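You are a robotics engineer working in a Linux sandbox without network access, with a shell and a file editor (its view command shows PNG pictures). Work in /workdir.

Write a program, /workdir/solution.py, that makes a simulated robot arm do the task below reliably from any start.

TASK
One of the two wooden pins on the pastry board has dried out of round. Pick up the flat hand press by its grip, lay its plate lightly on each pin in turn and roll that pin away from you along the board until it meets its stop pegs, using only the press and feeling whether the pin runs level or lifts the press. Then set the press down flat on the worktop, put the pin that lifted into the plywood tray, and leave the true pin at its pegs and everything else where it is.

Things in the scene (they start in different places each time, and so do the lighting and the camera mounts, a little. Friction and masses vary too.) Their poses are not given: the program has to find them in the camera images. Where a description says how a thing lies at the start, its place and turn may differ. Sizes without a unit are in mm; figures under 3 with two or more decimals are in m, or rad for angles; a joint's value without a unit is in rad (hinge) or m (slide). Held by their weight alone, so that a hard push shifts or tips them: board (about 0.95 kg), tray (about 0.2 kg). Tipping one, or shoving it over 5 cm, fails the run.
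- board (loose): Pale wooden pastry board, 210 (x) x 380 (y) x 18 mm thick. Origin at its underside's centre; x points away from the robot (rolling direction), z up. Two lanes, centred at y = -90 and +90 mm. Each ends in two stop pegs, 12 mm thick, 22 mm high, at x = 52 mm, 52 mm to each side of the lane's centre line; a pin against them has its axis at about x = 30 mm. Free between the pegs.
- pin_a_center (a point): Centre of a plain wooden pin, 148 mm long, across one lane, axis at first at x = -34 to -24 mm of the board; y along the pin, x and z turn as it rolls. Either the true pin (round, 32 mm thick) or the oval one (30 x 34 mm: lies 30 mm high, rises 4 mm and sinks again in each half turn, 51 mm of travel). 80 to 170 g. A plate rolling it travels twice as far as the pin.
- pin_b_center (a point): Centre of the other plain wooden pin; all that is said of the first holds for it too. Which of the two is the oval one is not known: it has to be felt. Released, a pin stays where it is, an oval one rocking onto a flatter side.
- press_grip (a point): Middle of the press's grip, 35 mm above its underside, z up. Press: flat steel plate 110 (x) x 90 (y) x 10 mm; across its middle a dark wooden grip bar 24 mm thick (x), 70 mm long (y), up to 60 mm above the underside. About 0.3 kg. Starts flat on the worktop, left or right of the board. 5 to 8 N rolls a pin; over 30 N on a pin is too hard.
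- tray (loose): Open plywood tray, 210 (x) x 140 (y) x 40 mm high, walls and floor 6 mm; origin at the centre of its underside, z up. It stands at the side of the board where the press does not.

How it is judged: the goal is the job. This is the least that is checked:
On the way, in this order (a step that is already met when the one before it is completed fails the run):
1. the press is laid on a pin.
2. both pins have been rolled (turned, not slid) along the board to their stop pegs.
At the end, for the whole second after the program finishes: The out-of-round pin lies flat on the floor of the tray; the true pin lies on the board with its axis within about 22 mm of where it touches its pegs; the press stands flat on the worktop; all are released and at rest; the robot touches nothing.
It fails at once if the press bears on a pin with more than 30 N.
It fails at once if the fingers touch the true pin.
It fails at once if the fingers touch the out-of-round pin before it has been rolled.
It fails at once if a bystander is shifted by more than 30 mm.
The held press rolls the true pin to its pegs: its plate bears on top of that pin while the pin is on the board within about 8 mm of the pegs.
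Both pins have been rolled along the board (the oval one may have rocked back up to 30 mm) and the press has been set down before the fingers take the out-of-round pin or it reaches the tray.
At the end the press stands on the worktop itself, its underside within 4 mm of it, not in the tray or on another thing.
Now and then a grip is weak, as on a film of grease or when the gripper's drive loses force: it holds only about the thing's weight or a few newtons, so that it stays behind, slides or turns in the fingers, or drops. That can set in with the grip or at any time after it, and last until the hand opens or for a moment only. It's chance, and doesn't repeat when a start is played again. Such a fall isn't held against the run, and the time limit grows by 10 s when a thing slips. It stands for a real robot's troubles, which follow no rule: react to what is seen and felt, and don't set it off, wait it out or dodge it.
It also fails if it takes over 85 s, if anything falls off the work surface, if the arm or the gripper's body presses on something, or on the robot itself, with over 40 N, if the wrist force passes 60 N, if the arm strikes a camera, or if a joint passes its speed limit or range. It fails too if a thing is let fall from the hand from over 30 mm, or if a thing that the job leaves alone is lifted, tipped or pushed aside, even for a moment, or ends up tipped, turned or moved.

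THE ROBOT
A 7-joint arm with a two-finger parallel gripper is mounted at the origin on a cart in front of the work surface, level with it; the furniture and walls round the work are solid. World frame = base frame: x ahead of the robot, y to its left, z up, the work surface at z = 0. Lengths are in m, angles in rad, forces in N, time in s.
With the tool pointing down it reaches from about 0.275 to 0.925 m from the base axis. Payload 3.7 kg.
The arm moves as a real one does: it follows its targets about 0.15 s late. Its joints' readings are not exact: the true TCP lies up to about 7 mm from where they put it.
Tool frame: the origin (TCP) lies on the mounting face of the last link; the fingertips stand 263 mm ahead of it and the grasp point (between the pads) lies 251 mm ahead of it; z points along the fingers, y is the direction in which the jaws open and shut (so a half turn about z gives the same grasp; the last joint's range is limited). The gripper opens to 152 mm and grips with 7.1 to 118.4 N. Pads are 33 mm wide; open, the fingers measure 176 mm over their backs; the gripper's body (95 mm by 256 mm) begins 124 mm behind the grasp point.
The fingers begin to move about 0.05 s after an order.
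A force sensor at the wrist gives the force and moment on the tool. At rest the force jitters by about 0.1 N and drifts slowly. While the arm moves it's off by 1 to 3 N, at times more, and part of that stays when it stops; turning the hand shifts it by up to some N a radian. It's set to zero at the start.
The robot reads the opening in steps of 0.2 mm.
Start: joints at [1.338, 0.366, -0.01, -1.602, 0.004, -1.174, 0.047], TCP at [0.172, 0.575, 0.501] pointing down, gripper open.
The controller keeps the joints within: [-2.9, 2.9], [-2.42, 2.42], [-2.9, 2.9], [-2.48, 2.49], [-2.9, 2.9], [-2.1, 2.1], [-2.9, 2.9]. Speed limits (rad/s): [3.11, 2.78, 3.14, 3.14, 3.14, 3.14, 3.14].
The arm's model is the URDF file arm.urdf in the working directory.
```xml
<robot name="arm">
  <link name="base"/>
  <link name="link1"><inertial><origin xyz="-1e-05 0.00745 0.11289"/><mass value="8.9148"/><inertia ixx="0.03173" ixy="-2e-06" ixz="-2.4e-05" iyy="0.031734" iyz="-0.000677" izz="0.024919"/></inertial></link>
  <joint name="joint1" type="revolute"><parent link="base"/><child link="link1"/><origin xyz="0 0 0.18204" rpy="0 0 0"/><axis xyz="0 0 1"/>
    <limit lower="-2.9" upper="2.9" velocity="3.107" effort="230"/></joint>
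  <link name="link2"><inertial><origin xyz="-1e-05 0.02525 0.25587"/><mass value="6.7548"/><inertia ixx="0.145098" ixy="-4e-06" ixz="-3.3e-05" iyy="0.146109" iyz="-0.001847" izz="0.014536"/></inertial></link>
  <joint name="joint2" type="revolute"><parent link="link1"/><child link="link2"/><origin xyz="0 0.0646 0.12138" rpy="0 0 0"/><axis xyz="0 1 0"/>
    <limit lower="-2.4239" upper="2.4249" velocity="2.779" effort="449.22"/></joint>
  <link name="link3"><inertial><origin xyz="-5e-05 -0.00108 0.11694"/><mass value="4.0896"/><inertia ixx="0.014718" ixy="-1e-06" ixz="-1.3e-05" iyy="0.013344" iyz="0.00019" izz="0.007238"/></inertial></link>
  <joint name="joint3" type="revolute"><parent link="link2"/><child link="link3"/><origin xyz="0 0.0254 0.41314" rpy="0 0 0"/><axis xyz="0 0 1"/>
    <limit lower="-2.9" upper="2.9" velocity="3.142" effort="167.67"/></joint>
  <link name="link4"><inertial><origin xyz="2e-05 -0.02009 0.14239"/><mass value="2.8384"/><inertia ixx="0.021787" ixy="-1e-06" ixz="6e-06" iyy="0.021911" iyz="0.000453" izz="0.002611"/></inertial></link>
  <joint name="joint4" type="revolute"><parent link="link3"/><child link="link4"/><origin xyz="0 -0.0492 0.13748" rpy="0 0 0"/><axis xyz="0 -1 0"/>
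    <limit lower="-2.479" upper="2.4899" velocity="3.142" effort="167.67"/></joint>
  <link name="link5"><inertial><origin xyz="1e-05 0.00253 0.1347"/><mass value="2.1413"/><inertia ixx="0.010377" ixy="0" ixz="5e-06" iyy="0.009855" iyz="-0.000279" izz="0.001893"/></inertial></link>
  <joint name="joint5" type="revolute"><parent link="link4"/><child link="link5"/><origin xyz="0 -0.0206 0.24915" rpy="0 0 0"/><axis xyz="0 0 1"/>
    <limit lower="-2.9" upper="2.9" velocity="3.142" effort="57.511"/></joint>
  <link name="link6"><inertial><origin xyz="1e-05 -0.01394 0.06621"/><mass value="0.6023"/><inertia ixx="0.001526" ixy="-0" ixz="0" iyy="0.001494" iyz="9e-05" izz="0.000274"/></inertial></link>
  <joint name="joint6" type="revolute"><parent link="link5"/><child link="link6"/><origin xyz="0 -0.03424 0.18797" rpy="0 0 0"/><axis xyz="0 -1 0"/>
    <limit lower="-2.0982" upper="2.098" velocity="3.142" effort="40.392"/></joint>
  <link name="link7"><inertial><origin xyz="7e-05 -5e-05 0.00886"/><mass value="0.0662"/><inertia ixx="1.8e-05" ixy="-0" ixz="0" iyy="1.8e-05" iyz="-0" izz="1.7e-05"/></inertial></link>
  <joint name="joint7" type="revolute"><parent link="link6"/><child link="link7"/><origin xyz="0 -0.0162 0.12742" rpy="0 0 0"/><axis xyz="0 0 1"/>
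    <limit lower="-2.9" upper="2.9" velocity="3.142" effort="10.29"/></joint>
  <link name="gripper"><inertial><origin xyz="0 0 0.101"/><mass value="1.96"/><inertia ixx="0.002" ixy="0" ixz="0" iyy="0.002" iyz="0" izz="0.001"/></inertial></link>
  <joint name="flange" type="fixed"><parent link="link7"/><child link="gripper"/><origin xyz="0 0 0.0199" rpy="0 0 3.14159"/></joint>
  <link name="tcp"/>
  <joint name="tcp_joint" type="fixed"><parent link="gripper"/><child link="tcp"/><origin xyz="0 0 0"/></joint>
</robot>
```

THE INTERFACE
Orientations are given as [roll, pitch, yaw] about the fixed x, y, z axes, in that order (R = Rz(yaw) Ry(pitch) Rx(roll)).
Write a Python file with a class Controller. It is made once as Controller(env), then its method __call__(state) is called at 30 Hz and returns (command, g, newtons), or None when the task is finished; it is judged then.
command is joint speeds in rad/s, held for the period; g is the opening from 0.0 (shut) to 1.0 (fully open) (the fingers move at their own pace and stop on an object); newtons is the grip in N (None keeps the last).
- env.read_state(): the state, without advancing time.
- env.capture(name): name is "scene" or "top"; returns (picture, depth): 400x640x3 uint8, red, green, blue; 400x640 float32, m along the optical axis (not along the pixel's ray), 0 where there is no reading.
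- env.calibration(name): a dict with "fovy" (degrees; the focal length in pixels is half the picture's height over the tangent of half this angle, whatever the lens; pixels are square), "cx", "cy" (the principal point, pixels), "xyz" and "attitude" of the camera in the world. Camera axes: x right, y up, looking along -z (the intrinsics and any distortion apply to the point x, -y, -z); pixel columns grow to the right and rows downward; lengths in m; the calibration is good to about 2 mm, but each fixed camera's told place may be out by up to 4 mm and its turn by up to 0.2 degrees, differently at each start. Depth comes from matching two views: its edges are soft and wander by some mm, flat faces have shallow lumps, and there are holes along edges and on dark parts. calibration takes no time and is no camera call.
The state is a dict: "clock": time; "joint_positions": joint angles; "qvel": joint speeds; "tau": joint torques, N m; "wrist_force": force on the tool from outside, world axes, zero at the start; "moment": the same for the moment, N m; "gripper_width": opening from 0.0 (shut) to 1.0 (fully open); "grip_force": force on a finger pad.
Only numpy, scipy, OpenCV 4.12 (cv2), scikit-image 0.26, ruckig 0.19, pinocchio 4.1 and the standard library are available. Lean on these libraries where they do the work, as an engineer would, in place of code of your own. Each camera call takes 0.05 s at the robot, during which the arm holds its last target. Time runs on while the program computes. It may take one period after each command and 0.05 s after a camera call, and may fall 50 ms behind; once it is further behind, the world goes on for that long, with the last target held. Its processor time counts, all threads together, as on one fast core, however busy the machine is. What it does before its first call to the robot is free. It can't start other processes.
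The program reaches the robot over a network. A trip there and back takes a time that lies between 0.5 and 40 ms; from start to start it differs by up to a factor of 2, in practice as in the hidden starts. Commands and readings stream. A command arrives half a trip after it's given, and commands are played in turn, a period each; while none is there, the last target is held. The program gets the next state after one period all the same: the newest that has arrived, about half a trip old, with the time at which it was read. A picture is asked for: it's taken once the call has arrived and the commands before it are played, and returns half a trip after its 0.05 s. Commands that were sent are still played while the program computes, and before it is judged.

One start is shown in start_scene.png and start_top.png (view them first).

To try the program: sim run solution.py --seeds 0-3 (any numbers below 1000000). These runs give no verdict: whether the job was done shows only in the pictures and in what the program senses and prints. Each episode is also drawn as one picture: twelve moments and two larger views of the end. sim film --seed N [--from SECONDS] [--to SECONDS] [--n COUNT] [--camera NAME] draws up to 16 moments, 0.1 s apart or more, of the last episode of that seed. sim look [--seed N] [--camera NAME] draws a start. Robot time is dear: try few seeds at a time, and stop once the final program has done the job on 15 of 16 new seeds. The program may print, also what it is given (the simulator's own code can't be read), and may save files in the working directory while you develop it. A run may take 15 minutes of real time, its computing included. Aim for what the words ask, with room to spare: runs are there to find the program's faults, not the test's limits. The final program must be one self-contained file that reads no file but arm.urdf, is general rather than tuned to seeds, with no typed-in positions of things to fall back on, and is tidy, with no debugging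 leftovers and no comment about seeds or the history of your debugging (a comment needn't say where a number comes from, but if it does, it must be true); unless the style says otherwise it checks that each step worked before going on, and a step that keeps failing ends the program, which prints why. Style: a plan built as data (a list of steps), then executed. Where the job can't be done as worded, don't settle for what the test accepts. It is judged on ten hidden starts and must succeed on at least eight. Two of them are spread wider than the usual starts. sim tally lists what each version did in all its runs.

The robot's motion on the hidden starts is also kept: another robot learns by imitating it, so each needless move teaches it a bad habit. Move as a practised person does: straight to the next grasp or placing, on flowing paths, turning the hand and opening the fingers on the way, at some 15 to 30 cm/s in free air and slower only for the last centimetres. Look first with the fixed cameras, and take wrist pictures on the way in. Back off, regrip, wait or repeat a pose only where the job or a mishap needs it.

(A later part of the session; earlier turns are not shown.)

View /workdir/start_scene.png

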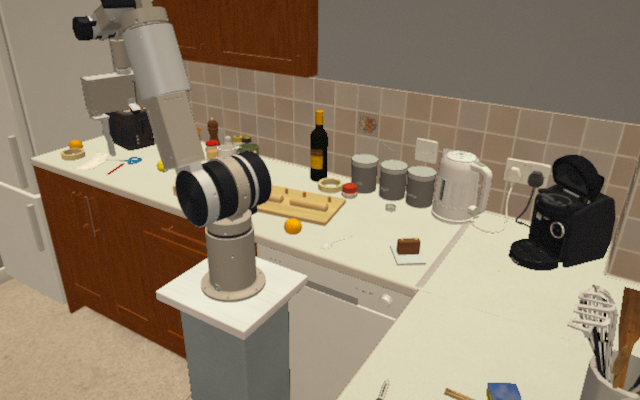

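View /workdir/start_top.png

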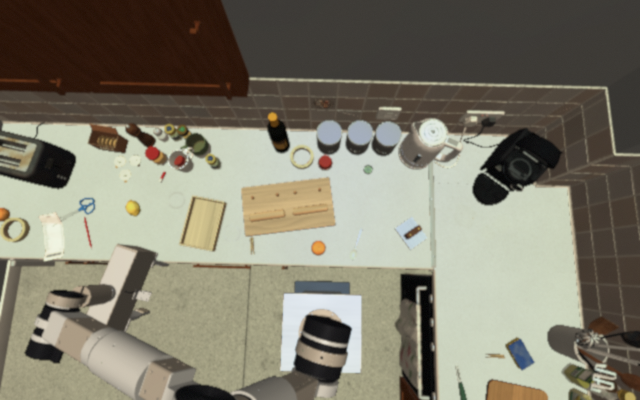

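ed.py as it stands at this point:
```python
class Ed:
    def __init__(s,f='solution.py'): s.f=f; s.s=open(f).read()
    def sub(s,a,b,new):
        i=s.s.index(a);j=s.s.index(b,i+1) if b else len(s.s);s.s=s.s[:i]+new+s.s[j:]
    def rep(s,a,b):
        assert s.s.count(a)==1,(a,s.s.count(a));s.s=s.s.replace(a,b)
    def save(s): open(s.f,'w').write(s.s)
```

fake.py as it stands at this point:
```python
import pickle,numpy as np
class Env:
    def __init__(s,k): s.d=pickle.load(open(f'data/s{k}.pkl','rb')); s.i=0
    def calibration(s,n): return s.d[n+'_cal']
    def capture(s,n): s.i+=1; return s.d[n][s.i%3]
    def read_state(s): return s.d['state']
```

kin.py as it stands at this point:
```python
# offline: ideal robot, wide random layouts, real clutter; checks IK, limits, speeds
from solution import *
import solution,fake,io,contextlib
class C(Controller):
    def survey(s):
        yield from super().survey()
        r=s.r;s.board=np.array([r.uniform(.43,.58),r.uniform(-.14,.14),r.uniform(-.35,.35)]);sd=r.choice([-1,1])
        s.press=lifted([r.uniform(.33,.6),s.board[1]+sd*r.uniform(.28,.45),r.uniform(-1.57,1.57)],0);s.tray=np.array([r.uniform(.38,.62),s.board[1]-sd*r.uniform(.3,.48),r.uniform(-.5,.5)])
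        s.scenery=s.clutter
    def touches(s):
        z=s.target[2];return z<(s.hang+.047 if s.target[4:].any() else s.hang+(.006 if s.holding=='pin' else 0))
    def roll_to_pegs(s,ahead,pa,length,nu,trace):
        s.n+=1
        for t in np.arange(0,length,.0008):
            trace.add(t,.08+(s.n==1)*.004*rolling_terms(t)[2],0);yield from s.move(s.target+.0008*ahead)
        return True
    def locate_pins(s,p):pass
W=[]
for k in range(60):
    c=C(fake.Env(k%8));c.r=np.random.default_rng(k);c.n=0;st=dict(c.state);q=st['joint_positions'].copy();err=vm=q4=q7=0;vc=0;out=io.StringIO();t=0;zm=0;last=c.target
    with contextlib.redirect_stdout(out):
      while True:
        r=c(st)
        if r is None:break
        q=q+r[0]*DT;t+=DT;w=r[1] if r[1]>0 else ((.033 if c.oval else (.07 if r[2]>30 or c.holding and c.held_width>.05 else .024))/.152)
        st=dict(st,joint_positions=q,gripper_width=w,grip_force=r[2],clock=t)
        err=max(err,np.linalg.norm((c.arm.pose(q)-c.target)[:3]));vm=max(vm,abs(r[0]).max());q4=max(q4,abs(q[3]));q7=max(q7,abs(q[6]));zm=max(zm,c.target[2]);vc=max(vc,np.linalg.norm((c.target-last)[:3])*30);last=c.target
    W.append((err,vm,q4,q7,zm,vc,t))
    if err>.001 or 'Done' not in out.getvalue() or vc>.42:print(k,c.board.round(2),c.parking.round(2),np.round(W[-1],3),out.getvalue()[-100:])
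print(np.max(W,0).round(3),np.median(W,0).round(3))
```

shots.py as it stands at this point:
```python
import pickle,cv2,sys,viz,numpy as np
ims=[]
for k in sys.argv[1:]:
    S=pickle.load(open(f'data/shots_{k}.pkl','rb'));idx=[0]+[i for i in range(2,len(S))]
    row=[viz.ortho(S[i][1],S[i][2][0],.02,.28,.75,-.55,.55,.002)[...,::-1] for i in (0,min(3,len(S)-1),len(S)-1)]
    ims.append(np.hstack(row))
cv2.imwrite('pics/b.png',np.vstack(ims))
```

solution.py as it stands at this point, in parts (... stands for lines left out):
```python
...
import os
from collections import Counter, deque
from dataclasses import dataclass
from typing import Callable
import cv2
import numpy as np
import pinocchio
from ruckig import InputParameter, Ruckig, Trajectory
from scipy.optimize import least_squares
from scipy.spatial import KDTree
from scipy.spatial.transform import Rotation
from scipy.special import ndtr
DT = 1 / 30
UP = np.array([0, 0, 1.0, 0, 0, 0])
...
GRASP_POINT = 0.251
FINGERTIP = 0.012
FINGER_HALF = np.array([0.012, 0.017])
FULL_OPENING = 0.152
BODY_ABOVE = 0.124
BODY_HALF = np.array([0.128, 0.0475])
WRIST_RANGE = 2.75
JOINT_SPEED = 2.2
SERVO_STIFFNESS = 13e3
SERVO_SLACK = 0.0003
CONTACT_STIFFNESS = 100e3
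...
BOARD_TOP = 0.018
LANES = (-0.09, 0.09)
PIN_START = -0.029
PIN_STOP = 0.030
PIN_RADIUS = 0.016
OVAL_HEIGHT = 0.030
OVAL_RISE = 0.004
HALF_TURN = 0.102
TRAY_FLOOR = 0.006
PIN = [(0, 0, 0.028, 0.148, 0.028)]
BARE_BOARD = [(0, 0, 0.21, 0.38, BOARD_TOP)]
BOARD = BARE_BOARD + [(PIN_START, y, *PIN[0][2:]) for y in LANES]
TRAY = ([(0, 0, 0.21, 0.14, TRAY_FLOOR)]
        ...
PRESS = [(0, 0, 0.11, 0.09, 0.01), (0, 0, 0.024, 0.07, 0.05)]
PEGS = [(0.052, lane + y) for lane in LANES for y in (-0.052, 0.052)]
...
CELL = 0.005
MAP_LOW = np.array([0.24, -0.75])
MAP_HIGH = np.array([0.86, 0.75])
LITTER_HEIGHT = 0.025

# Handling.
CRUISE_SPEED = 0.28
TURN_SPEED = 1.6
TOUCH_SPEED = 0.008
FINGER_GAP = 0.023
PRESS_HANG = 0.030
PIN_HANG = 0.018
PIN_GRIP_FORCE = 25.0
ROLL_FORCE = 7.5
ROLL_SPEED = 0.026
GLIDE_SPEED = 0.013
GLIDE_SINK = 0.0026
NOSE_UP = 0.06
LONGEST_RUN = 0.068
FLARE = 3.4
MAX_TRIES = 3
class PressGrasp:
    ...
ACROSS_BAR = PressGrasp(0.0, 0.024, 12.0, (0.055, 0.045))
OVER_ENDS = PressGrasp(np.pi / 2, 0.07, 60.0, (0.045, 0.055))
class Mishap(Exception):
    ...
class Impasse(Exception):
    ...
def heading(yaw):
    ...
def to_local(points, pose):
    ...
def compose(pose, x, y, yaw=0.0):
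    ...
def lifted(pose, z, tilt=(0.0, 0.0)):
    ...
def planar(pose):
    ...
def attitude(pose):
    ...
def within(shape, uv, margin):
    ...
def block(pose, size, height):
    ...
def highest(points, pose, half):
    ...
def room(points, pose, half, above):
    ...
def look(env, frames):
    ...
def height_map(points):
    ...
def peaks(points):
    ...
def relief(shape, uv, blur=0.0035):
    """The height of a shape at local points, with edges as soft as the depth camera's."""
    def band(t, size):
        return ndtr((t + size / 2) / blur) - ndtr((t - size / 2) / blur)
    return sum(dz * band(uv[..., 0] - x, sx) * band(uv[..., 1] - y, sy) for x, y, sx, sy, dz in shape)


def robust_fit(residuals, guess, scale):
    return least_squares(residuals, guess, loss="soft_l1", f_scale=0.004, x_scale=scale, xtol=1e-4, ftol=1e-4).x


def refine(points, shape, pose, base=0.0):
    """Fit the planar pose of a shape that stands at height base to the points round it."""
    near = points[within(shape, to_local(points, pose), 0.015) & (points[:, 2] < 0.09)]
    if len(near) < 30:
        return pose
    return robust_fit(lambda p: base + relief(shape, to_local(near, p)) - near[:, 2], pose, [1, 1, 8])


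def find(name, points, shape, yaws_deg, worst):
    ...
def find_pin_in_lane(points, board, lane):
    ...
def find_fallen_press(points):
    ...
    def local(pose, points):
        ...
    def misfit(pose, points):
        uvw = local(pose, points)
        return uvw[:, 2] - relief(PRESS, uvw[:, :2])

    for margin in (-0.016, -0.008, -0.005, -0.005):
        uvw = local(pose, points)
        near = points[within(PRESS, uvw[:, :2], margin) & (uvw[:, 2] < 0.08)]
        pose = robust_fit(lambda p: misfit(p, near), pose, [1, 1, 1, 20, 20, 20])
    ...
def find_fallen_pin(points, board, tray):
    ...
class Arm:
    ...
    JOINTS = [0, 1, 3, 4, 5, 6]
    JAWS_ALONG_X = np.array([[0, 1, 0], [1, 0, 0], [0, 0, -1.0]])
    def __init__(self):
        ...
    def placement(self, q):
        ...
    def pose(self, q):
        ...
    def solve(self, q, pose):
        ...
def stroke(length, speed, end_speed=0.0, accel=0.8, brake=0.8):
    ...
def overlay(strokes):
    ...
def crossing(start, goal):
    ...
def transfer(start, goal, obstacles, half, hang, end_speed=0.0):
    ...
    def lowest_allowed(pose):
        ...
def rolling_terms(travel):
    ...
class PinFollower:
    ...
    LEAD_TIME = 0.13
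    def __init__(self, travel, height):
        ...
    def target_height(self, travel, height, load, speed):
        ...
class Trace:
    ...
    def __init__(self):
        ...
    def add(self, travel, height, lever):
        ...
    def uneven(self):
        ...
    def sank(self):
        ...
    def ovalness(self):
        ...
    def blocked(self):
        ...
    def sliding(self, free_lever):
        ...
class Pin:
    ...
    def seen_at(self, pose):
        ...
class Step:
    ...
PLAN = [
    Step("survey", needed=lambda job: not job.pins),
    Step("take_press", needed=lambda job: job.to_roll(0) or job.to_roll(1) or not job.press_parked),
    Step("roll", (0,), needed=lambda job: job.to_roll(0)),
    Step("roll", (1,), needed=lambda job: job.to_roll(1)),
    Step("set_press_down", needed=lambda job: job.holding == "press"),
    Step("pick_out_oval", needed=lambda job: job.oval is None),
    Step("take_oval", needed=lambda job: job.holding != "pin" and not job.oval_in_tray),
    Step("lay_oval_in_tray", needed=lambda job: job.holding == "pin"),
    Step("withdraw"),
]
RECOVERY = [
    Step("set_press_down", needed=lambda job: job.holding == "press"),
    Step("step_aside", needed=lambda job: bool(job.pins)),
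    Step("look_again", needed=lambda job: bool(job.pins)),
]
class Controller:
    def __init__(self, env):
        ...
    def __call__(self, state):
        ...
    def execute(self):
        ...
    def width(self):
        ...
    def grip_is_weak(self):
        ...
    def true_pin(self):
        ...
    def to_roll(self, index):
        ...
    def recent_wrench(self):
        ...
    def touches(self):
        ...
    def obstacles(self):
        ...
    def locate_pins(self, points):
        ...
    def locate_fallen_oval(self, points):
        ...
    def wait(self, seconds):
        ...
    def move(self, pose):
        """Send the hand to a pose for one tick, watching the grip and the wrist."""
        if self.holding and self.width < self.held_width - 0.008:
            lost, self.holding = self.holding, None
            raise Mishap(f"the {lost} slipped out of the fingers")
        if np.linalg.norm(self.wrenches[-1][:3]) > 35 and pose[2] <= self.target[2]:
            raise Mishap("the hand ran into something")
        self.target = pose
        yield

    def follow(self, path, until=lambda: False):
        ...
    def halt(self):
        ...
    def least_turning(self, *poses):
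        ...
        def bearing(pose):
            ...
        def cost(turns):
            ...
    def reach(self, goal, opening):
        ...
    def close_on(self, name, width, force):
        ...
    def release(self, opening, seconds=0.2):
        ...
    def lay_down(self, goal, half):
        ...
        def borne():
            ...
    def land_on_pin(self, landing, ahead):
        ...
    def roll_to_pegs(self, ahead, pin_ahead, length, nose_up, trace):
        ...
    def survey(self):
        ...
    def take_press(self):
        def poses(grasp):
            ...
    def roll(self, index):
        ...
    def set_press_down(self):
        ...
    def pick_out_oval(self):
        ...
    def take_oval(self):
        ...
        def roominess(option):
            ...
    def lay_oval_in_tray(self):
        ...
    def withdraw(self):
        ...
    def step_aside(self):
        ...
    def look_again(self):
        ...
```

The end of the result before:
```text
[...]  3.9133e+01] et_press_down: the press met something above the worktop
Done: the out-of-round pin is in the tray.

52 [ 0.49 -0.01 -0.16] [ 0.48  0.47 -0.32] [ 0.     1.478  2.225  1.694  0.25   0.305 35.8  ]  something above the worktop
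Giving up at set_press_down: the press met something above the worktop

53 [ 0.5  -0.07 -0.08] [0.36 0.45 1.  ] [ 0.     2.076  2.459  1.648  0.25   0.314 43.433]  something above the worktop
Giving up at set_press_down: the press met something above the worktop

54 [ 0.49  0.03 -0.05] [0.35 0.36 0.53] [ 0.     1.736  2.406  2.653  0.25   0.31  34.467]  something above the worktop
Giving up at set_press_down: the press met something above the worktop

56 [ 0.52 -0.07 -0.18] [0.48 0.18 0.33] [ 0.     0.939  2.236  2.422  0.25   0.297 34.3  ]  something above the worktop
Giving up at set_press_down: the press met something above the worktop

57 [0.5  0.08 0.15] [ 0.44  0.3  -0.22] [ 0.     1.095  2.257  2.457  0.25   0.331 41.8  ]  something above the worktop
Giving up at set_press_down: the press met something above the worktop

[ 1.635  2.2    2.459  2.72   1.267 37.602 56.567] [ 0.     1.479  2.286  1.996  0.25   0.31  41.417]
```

```bash
cd /workdir; cat > kin10.py <<'E'
exec(open('kin.py').read().replace('range(60)','[10]').replace("last=c.target\n    W","\n        if np.linalg.norm((c.target-last)[:3])>.02:print('JUMP',t,last.round(3),c.target.round(3),c.pose.round(3),q.round(2),c.tray,c.oval_pose,file=sys.stderr)\n        last=c.target\n    W").replace('import solution,','import sys,solution,').replace('[-100:]',''))
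E
python3 kin10.py 2>&1 | head -30; sed -i 's/if s.target\[4:\].any() else/if np.hypot(*s.target[4:])>.03 else/' kin.py; python3 kin.py
```

```text
JUMP 41.0666666666669 [ 0.066 -1.022  0.013 -3.707  0.     0.   ] [ 0.066 -1.022  0.075 -3.707  0.     0.   ] [ 0.122 -1.072  0.075  2.669  0.     0.   ] [-1.43  1.42 -0.01  0.03 -0.01 -1.5   0.64] [ 0.06607703 -1.02160898  1.00511128] [ 0.52140234 -0.11388089  0.018      -0.09642176  0.          0.        ]
JUMP 48.93333333333312 [ 0.066 -1.022  0.013 -3.707  0.     0.   ] [ 0.066 -1.022  1.267 -3.707  0.     0.   ] [ 0.417 -0.064  1.267 -1.108  0.     0.   ] [ 0.    0.79 -0.01  1.46 -0.22 -1.65  0.68] [ 0.06607703 -1.02160898  1.00511128] [ 0.52140234 -0.11388089  0.018      -0.09642176  0.          0.        ]
JUMP 50.033333333333054 [ 0.055 -0.838  0.999 -3.705  0.     0.   ] [ 0.055 -0.829  0.981 -3.705  0.     0.   ] [ 0.482 -0.526  0.906 -2.556  0.     0.   ] [-0.48  1.32 -0.01  1.71 -0.52 -1.74 -0.07] [ 0.06607703 -1.02160898  1.00511128] [ 0.52140234 -0.11388089  0.018      -0.09642176  0.          0.        ]
JUMP 50.066666666666386 [ 0.055 -0.829  0.981 -3.705  0.     0.   ] [ 0.054 -0.819  0.963 -3.705  0.     0.   ] [ 0.511 -0.505  0.903 -2.547  0.     0.   ] [-0.41  1.33 -0.01  1.67 -0.56 -1.67 -0.12] [ 0.06607703 -1.02160898  1.00511128] [ 0.52140234 -0.11388089  0.018      -0.09642176  0.          0.        ]
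JUMP 50.09999999999972 [ 0.054 -0.819  0.963 -3.705  0.     0.   ] [ 0.053 -0.81   0.944 -3.705  0.     0.   ] [ 0.539 -0.486  0.92  -2.546  0.     0.   ] [-0.46  1.31 -0.01  1.65 -0.49 -1.68 -0.06] [ 0.06607703 -1.02160898  1.00511128] [ 0.52140234 -0.11388089  0.018      -0.09642176  0.          0.        ]
JUMP 50.13333333333305 [ 0.053 -0.81   0.944 -3.705  0.     0.   ] [ 0.053 -0.801  0.925 -3.705  0.     0.   ] [ 0.542 -0.503  0.927 -2.516  0.     0.   ] [-0.39  1.31 -0.01  1.62 -0.54 -1.66 -0.08] [ 0.06607703 -1.02160898  1.00511128] [ 0.52140234 -0.11388089  0.018      -0.09642176  0.          0.        ]
JUMP 50.16666666666638 [ 0.053 -0.801  0.925 -3.705  0.     0.   ] [ 0.052 -0.791  0.906 -3.705  0.     0.   ] [ 0.566 -0.476  0.93  -2.5    0.     0.   ] [-0.32  1.3  -0.01  1.6  -0.6  -1.62 -0.11] [ 0.06607703 -1.02160898  1.00511128] [ 0.52140234 -0.11388089  0.018      -0.09642176  0.          0.        ]
JUMP 50.19999999999971 [ 0.052 -0.791  0.906 -3.705  0.     0.   ] [ 0.052 -0.782  0.887 -3.705  0.     0.   ] [ 0.587 -0.446  0.938 -2.487  0.     0.   ] [-0.25  1.3  -0.01  1.58 -0.64 -1.55 -0.16] [ 0.06607703 -1.02160898  1.00511128] [ 0.52140234 -0.11388089  0.018      -0.09642176  0.          0.        ]
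JUMP 50.23333333333304 [ 0.052 -0.782  0.887 -3.705  0.     0.   ] [ 0.051 -0.773  0.867 -3.705  0.     0.   ] [ 0.6   -0.418  0.961 -2.489  0.     0.   ] [-0.31  1.29 -0.01  1.55 -0.57 -1.56 -0.1 ] [ 0.06607703 -1.02160898  1.00511128] [ 0.52140234 -0.11388089  0.018      -0.09642176  0.          0.        ]
JUMP 50.266666666666374 [ 0.051 -0.773  0.867 -3.705  0.     0.   ] [ 0.051 -0.763  0.848 -3.704  0.     0.   ] [ 0.608 -0.438  0.967 -2.457  0.     0.   ] [-0.24  1.29 -0.01  1.54 -0.61 -1.49 -0.15] [ 0.06607703 -1.02160898  1.00511128] [ 0.52140234 -0.11388089  0.018      -0.09642176  0.          0.        ]
JUMP 50.299999999999706 [ 0.051 -0.763  0.848 -3.704  0.     0.   ] [ 0.05  -0.754  0.828 -3.704  0.     0.   ] [ 0.619 -0.407  0.988 -2.461  0.     0.   ] [-0.3   1.27 -0.01  1.49 -0.54 -1.5  -0.09] [ 0.06607703 -1.02160898  1.00511128] [ 0.52140234 -0.11388089  0.018      -0.09642176  0.          0.        ]
JUMP 50.33333333333304 [ 0.05  -0.754  0.828 -3.704  0.     0.   ] [ 0.05  -0.745  0.808 -3.704  0.     0.   ] [ 0.629 -0.428  0.995 -2.427  0.     0.   ] [-0.23  1.29 -0.01  1.51 -0.59 -1.43 -0.15] [ 0.06607703 -1.02160898  1.00511128] [ 0.52140234 -0.11388089  0.018      -0.09642176  0.          0.        ]
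JUMP 50.36666666666637 [ 0.05  -0.745  0.808 -3.704  0.     0.   ] [ 0.049 -0.735  0.788 -3.704  0.     0.   ] [ 0.638 -0.395  1.007 -2.433  0.     0.   ] [-0.29  1.26 -0.01  1.45 -0.52 -1.44 -0.08] [ 0.06607703 -1.02160898  1.00511128] [ 0.52140234 -0.11388089  0.018      -0.09642176  0.          0.        ]
JUMP 50.3999999999997 [ 0.049 -0.735  0.788 -3.704  0.     0.   ] [ 0.048 -0.726  0.768 -3.704  0.     0.   ] [ 0.65  -0.418  1.017 -2.397  0.     0.   ] [-0.34  1.19 -0.01  1.37 -0.45 -1.45 -0.03] [ 0.06607703 -1.02160898  1.00511128] [ 0.52140234 -0.11388089  0.018      -0.09642176  0.          0.        ]
JUMP 50.43333333333303 [ 0.048 -0.726  0.768 -3.704  0.     0.   ] [ 0.048 -0.717  0.748 -3.704  0.     0.   ] [ 0.641 -0.432  1.05  -2.366  0.     0.   ] [-0.27  1.21 -0.01  1.4  -0.5  -1.38 -0.09] [ 0.06607703 -1.02160898  1.00511128] [ 0.52140234 -0.11388089  0.018      -0.09642176  0.          0.        ]
JUMP 50.46666666666636 [ 0.048 -0.717  0.748 -3.704  0.     0.   ] [ 0.047 -0.707  0.729 -3.704  0.     0.   ] [ 0.651 -0.398  1.062 -2.372  0.     0.   ] [-0.33  1.17 -0.01  1.34 -0.43 -1.39 -0.02] [ 0.06607703 -1.02160898  1.00511128] [ 0.52140234 -0.11388089  0.018      -0.09642176  0.          0.        ]
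JUMP 50.499999999999694 [ 0.047 -0.707  0.729 -3.704  0.     0.   ] [ 0.047 -0.698  0.709 -3.704  0.     0.   ] [ 0.65  -0.417  1.077 -2.334  0.     0.   ] [-0.38  1.1  -0.01  1.28 -0.36 -1.41  0.04] [ 0.06607703 -1.02160898  1.00511128] [ 0.52140234 -0.11388089  0.018      -0.09642176  0.          0.        ]
JUMP 50.533333333333026 [ 0.047 -0.698  0.709 -3.704  0.     0.   ] [ 0.046 -0.689  0.689 -3.704  0.     0.   ] [ 0.629 -0.427  1.112 -2.3    0.     0.   ] [-0.31  1.13 -0.01  1.31 -0.41 -1.34 -0.02] [ 0.06607703 -1.02160898  1.00511128] [ 0.52140234 -0.11388089  0.018      -0.09642176  0.          0.        ]
JUMP 50.56666666666636 [ 0.046 -0.689  0.689 -3.704  0.     0.   ] [ 0.046 -0.679  0.67  -3.704  0.     0.   ] [ 0.64  -0.394  1.124 -2.305  0.     0.   ] [-0.37  1.07 -0.01  1.25 -0.34 -1.35  0.04] [ 0.06607703 -1.02160898  1.00511128] [ 0.52140234 -0.11388089  0.018      -0.09642176  0.          0.        ]
JUMP 50.59999999999969 [ 0.046 -0.679  0.67  -3.704  0.     0.   ] [ 0.045 -0.67   0.65  -3.703  0.     0.   ] [ 0.625 -0.407  1.149 -2.265  0.     0.   ] [-0.42  1.   -0.01  1.18 -0.28 -1.37  0.1 ] [ 0.06607703 -1.02160898  1.00511128] [ 0.52140234 -0.11388089  0.018      -0.09642176  0.          0.        ]
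JUMP 50.63333333333302 [ 0.045 -0.67   0.65  -3.703  0.     0.   ] [ 0.045 -0.661  0.631 -3.703  0.     0.   ] [ 0.609 -0.416  1.177 -2.232  0.     0.   ] [-0.35  1.03 -0.01  1.2  -0.33 -1.29  0.03] [ 0.06607703 -1.02160898  1.00511128] [ 0.52140234 -0.11388089  0.018      -0.09642176  0.          0.        ]
JUMP 50.66666666666635 [ 0.045 -0.661  0.631 -3.703  0.     0.   ] [ 0.044 -0.652  0.612 -3.703  0.     0.   ] [ 0.623 -0.385  1.187 -2.239  0.     0.   ] [-0.4   0.96 -0.01  1.15 -0.26 -1.31  0.09] [ 0.06607703 -1.02160898  1.00511128] [ 0.52140234 -0.11388089  0.018      -0.09642176  0.          0.        ]
JUMP 50.69999999999968 [ 0.044 -0.652  0.612 -3.703  0.     0.   ] [ 0.043 -0.642  0.593 -3.703  0.     0.   ] [ 0.589 -0.388  1.222 -2.197  0.     0.   ] [-0.33  0.99 -0.01  1.18 -0.32 -1.24  0.03] [ 0.06607703 -1.02160898  1.00511128] [ 0.52140234 -0.11388089  0.018      -0.09642176  0.          0.        ]
JUMP 50.733333333333015 [ 0.043 -0.642  0.593 -3.703  0.     0.   ] [ 0.043 -0.633  0.574 -3.703  0.     0.   ] [ 0.599 -0.357  1.232 -2.208  0.     0.   ] [-0.39  0.91 -0.01  1.13 -0.25 -1.25  0.09] [ 0.06607703 -1.02160898  1.00511128] [ 0.52140234 -0.11388089  0.018      -0.09642176  0.          0.        ]
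JUMP 50.766666666666346 [ 0.043 -0.633  0.574 -3.703  0.     0.   ] [ 0.042 -0.624  0.555 -3.703  0.     0.   ] [ 0.565 -0.359  1.266 -2.163  0.     0.   ] [-0.44  0.85 -0.01  1.06 -0.19 -1.27  0.15] [ 0.06607703 -1.02160898  1.00511128] [ 0.52140234 -0.11388089  0.018      -0.09642176  0.          0.        ]
JUMP 50.79999999999968 [ 0.042 -0.624  0.555 -3.703  0.     0.   ] [ 0.042 -0.614  0.536 -3.703  0.     0.   ] [ 0.547 -0.364  1.289 -2.125  0.     0.   ] [-0.49  0.78 -0.01  0.99 -0.12 -1.29  0.21] [ 0.06607703 -1.02160898  1.00511128] [ 0.52140234 -0.11388089  0.018      -0.09642176  0.          0.        ]
JUMP 50.83333333333301 [ 0.042 -0.614  0.536 -3.703  0.     0.   ] [ 0.041 -0.605  0.516 -3.703  0.     0.   ] [ 0.528 -0.365  1.31  -2.09   0.     0.   ] [-0.54  0.71 -0.01  0.91 -0.06 -1.31  0.26] [ 0.06607703 -1.02160898  1.00511128] [ 0.52140234 -0.11388089  0.018      -0.09642176  0.          0.        ]
JUMP 50.86666666666634 [ 0.041 -0.605  0.516 -3.703  0.     0.   ] [ 0.041 -0.596  0.496 -3.703  0.     0.   ] [ 0.508 -0.364  1.329 -2.056  0.     0.   ] [-0.59  0.64 -0.01  0.93  0.01 -1.32  0.32] [ 0.06607703 -1.02160898  1.00511128] [ 0.52140234 -0.11388089  0.018      -0.09642176  0.          0.        ]
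JUMP 50.89999999999967 [ 0.041 -0.596  0.496 -3.703  0.     0.   ] [ 0.04  -0.586  0.475 -3.703  0.     0.   ] [ 0.439 -0.327  1.369 -1.996  0.     0.   ] [-0.52  0.68 -0.01  0.93  0.07 -1.25  0.26] [ 0.06607703 -1.02160898  1.00511128] [ 0.52140234 -0.11388089  0.018      -0.09642176  0.          0.        ]
JUMP 50.933333333333 [ 0.04  -0.586  0.475 -3.703  0.     0.   ] [ 0.039 -0.577  0.454 -3.702  0.     0.   ] [ 0.491 -0.284  1.375 -1.891  0.     0.   ] [-0.58  0.72 -0.01  0.9   0.   -1.27  0.18] [ 0.06607703 -1.02160898  1.00511128] [ 0.52140234 -0.11388089  0.018      -0.09642176  0.          0.        ]
34 [ 0.43  0.1  -0.18] [ 0.46 -0.31 -1.95] [2.0000e-03 1.9490e+00 2.4590e+00 2.4740e+00 2.5000e-01 3.0100e-01
 3.1767e+01] val.
DEV True left 0.0005 top 0.0479 0.0479 ahead 0.0316
Done: the out-of-round pin is in the tray.

50 [0.55 0.09 0.03] [ 0.39 -0.3   0.2 ] [2.0000e-03 2.2000e+00 2.1880e+00 2.3680e+00 2.5000e-01 2.9800e-01
 3.1333e+01] val.
DEV True left 0.0005 top 0.0479 0.0479 ahead 0.0316
Done: the out-of-round pin is in the tray.

[2.000e-03 2.200e+00 2.459e+00 2.640e+00 2.500e-01 3.780e-01 3.300e+01] [ 0.     1.275  2.286  1.855  0.25   0.297 30.033]
```

```bash
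cd /workdir; python3 - <<'E'
from ed import Ed
e=Ed()
e.sub('def robust_fit','def refine','''def robust_fit(residuals, guess, leeway):
    """Least squares that shrugs off stray points and stays within leeway of the guess."""
    leeway = np.array(leeway)
    return guess + leeway * least_squares(lambda step: residuals(guess + leeway * step), np.zeros(len(guess)),
                                          bounds=(-1, 1), method="dogbox", loss="soft_l1", f_scale=0.004, ftol=1e-4).x


''')
e.rep('pose, [1, 1, 8])','pose, (0.04, 0.04, 0.4))')
e.rep('pose, [1, 1, 1, 20, 20, 20])','pose, (0.02, 0.02, 0.02, 0.4, 0.4, 0.4))')
e.rep('TURN_SPEED = 1.6','TURN_SPEED = 1.4')
e.rep('''            raise Mishap("the hand ran into something")
''','''            raise Mishap("the hand ran into something")
        if np.linalg.norm((pose - self.pose)[:3]) > 0.15:
            raise Impasse("the arm does not follow its target")
''')
e.save()
E
python3 - <<'E'
from solution import *
import fake,time,pickle
np.set_printoptions(suppress=True,precision=4,linewidth=200)
for k in range(8):
    c=Controller(fake.Env(k));t=time.time();list(c.survey());print(k,c.board,c.tray,c.press[:4],[p.pose for p in c.pins],round(time.time()-t,2))
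for k in('9347','4832'):
    S=pickle.load(open(f'data/shots_{k}.pkl','rb'))
    class E(fake.Env):
        def calibration(s,n):return S[0][1]
        def capture(s,n):s.i+=1;return S[s.i-1][2]
    c=Controller(E(0));list(c.survey());c.parking=planar(c.press);c.press_parked=False;list(c.look_again());print(c.press,c.board,[p.pose for p in c.pins])
E
inj(){ (cat solution.py wrap.py; sed "s/__CASES__/$1/" inject.py) > dev.py; }
inj "{'5139':('roll',(0,),0.0,.7),'1375':('set_press_down',(),0.75,.5),'1496':('lay_oval_in_tray',(),1.0,.4),'2928':('roll',(0,),1.0,.06)}"; sim run dev.py --seeds 14-17
```

```text
0 [ 0.5311 -0.0252 -0.1858] [ 0.4932 -0.3322 -0.1849] [ 0.3591  0.3679  0.     -1.6594] [array([-0.0284,  0.0925, -0.0713]), array([-0.0294, -0.0885,  0.0059])] 0.39
1 [0.4984 0.0819 0.1599] [0.4163 0.4631 0.0888] [ 0.4129 -0.3325  0.      0.7861] [array([-0.0287, -0.094 ,  0.0148]), array([-0.0293,  0.0891,  0.008 ])] 0.38
2 [ 0.5106 -0.0274 -0.0981] [0.446  0.4636 0.115 ] [ 0.551  -0.3258  0.     -1.6047] [array([-0.0277, -0.0847,  0.0133]), array([-0.0295,  0.0876, -0.0071])] 0.37
3 [0.5156 0.0056 0.0445] [ 0.512   0.4164 -0.1924] [ 0.4626 -0.2975  0.     -1.5359] [array([-0.0277, -0.094 , -0.021 ]), array([-0.0303,  0.092 , -0.0217])] 0.37
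4 [ 0.4933 -0.016  -0.1501] [ 0.5119 -0.4062  0.0751] [0.4911 0.3859 0.     0.2952] [array([-0.0286,  0.0906,  0.022 ]), array([-0.0273, -0.0917,  0.0022])] 0.37
5 [ 0.4954 -0.0734 -0.0849] [0.6148 0.3199 0.0257] [ 0.5746 -0.3701  0.     -0.4979] [array([-0.03  , -0.0856, -0.0502]), array([-0.0313,  0.0888, -0.032 ])] 0.36
6 [ 0.4967  0.0246 -0.054 ] [ 0.4818 -0.305   0.0451] [ 0.4458  0.3777  0.     -1.3337] [array([-0.0271,  0.0914,  0.0417]), array([-0.0286, -0.095 ,  0.0281])] 0.36
7 [ 0.5352 -0.0203 -0.0837] [ 0.483  -0.3962 -0.1176] [0.5291 0.3229 0.     0.9617] [array([-0.0304,  0.0939, -0.0129]), array([-0.0276, -0.0907,  0.0291])] 0.36
[ 0.5199  0.2766  0.0006  0.678   0.     -0.    ] [ 0.5088 -0.0264 -0.1324] [array([-0.0303,  0.087 ,  0.0162]), array([-0.0292, -0.0861,  0.0009])]
[ 0.4702  0.0123  0.0335 -0.0735 -0.3536  0.0253] [ 0.5197 -0.0033  0.0705] [array([ 0.0263,  0.0844, -0.0526]), array([-0.0319, -0.0921, -0.0301])]
seed 14: ran (41.19 s, 0.61 s of it while the program computed)
  peaks (forces smoothed over 0.04 s; joint_speed as a share of its limit): {'wrist_N': 14.94, 'joint_speed': 0.26}
  printed:
    LOG 5139
    CASE ('roll', (0,), 0.0, 0.7)
    6.4 s, roll: the press slipped out of the fingers
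    The pin in lane -0.09 feels 100% oval.
    DEV True left 0.0051 top 0.0484 0.0493 ahead 0.0271
    The pin in lane +0.09 feels 1% oval.
    DEV True left 0.004 top 0.0497 0.0496 ahead 0.0312
    Done: the out-of-round pin is in the tray.
seed 15: ran (66.97 s, 0.72 s of it while the program computed)
  peaks (forces smoothed over 0.04 s; joint_speed as a share of its limit): {'wrist_N': 23.05, 'joint_speed': 0.43}
  printed:
    LOG 1375
    CASE ('set_press_down', (), 0.75, 0.5)
    The pin in lane +0.09 feels 0% oval.
    DEV True left 0.0015 top 0.0504 0.0502 ahead 0.0335
    The pin in lane -0.09 feels 100% oval.
    DEV True left 0.0045 top 0.0481 0.0491 ahead 0.0261
    22.4 s, set_press_down: the hand ran into something
    23.4 s, set_press_down: the press met something above the worktop
    The pin in lane +0.09 feels 0% oval.
    DEV False left -0.0104 top 0.052 0.052 ahead 0.0424
    38.9 s, roll: the pegs were not felt
    DEV True left 0.0016 top 0.0509 0.0506 ahead 0.0246
    Done: the out-of-round pin is in the tray.
seed 16: ran (48.35 s, 0.87 s of it while the program computed)
  peaks (forces smoothed over 0.04 s; joint_speed as a share of its limit): {'wrist_N': 15.51, 'joint_speed': 0.5}
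  printed:
    LOG 1496
    CASE ('lay_oval_in_tray', (), 1.0, 0.4)
    4.2 s, roll: the press slipped out of the fingers
    The pin in lane +0.09 feels 95% oval.
    DEV True left -0.0101 top 0.0485 0.0484 ahead 0.0261
    The pin in lane -0.09 feels 0% oval.
    DEV True left 0.0058 top 0.0498 0.0488 ahead 0.0343
    35.8 s, lay_oval_in_tray: the pin slipped out of the fingers
    Done: the out-of-round pin is in the tray.
seed 17: ran (41.73 s, 0.6 s of it while the program computed)
  peaks (forces smoothed over 0.04 s; joint_speed as a share of its limit): {'wrist_N': 14.59, 'joint_speed': 0.35}
  printed:
    LOG 2928
    CASE ('roll', (0,), 1.0, 0.06)
    4.1 s, roll: the press slipped out of the fingers
    The pin in lane +0.09 feels 0% oval.
    DEV True left 0.0063 top 0.05 0.0498 ahead 0.0349
    The pin in lane -0.09 feels 100% oval.
    DEV True left 0.0061 top 0.0481 0.0487 ahead 0.025
    Done: the out-of-round pin is in the tray.
seed 14 drawn, picture: /workdir/pics/film_36_14.png
seed 15 drawn, picture: /workdir/pics/film_36_15.png
seed 16 drawn, picture: /workdir/pics/film_36_16.png
seed 17 drawn, picture: /workdir/pics/film_36_17.png
4 run
```

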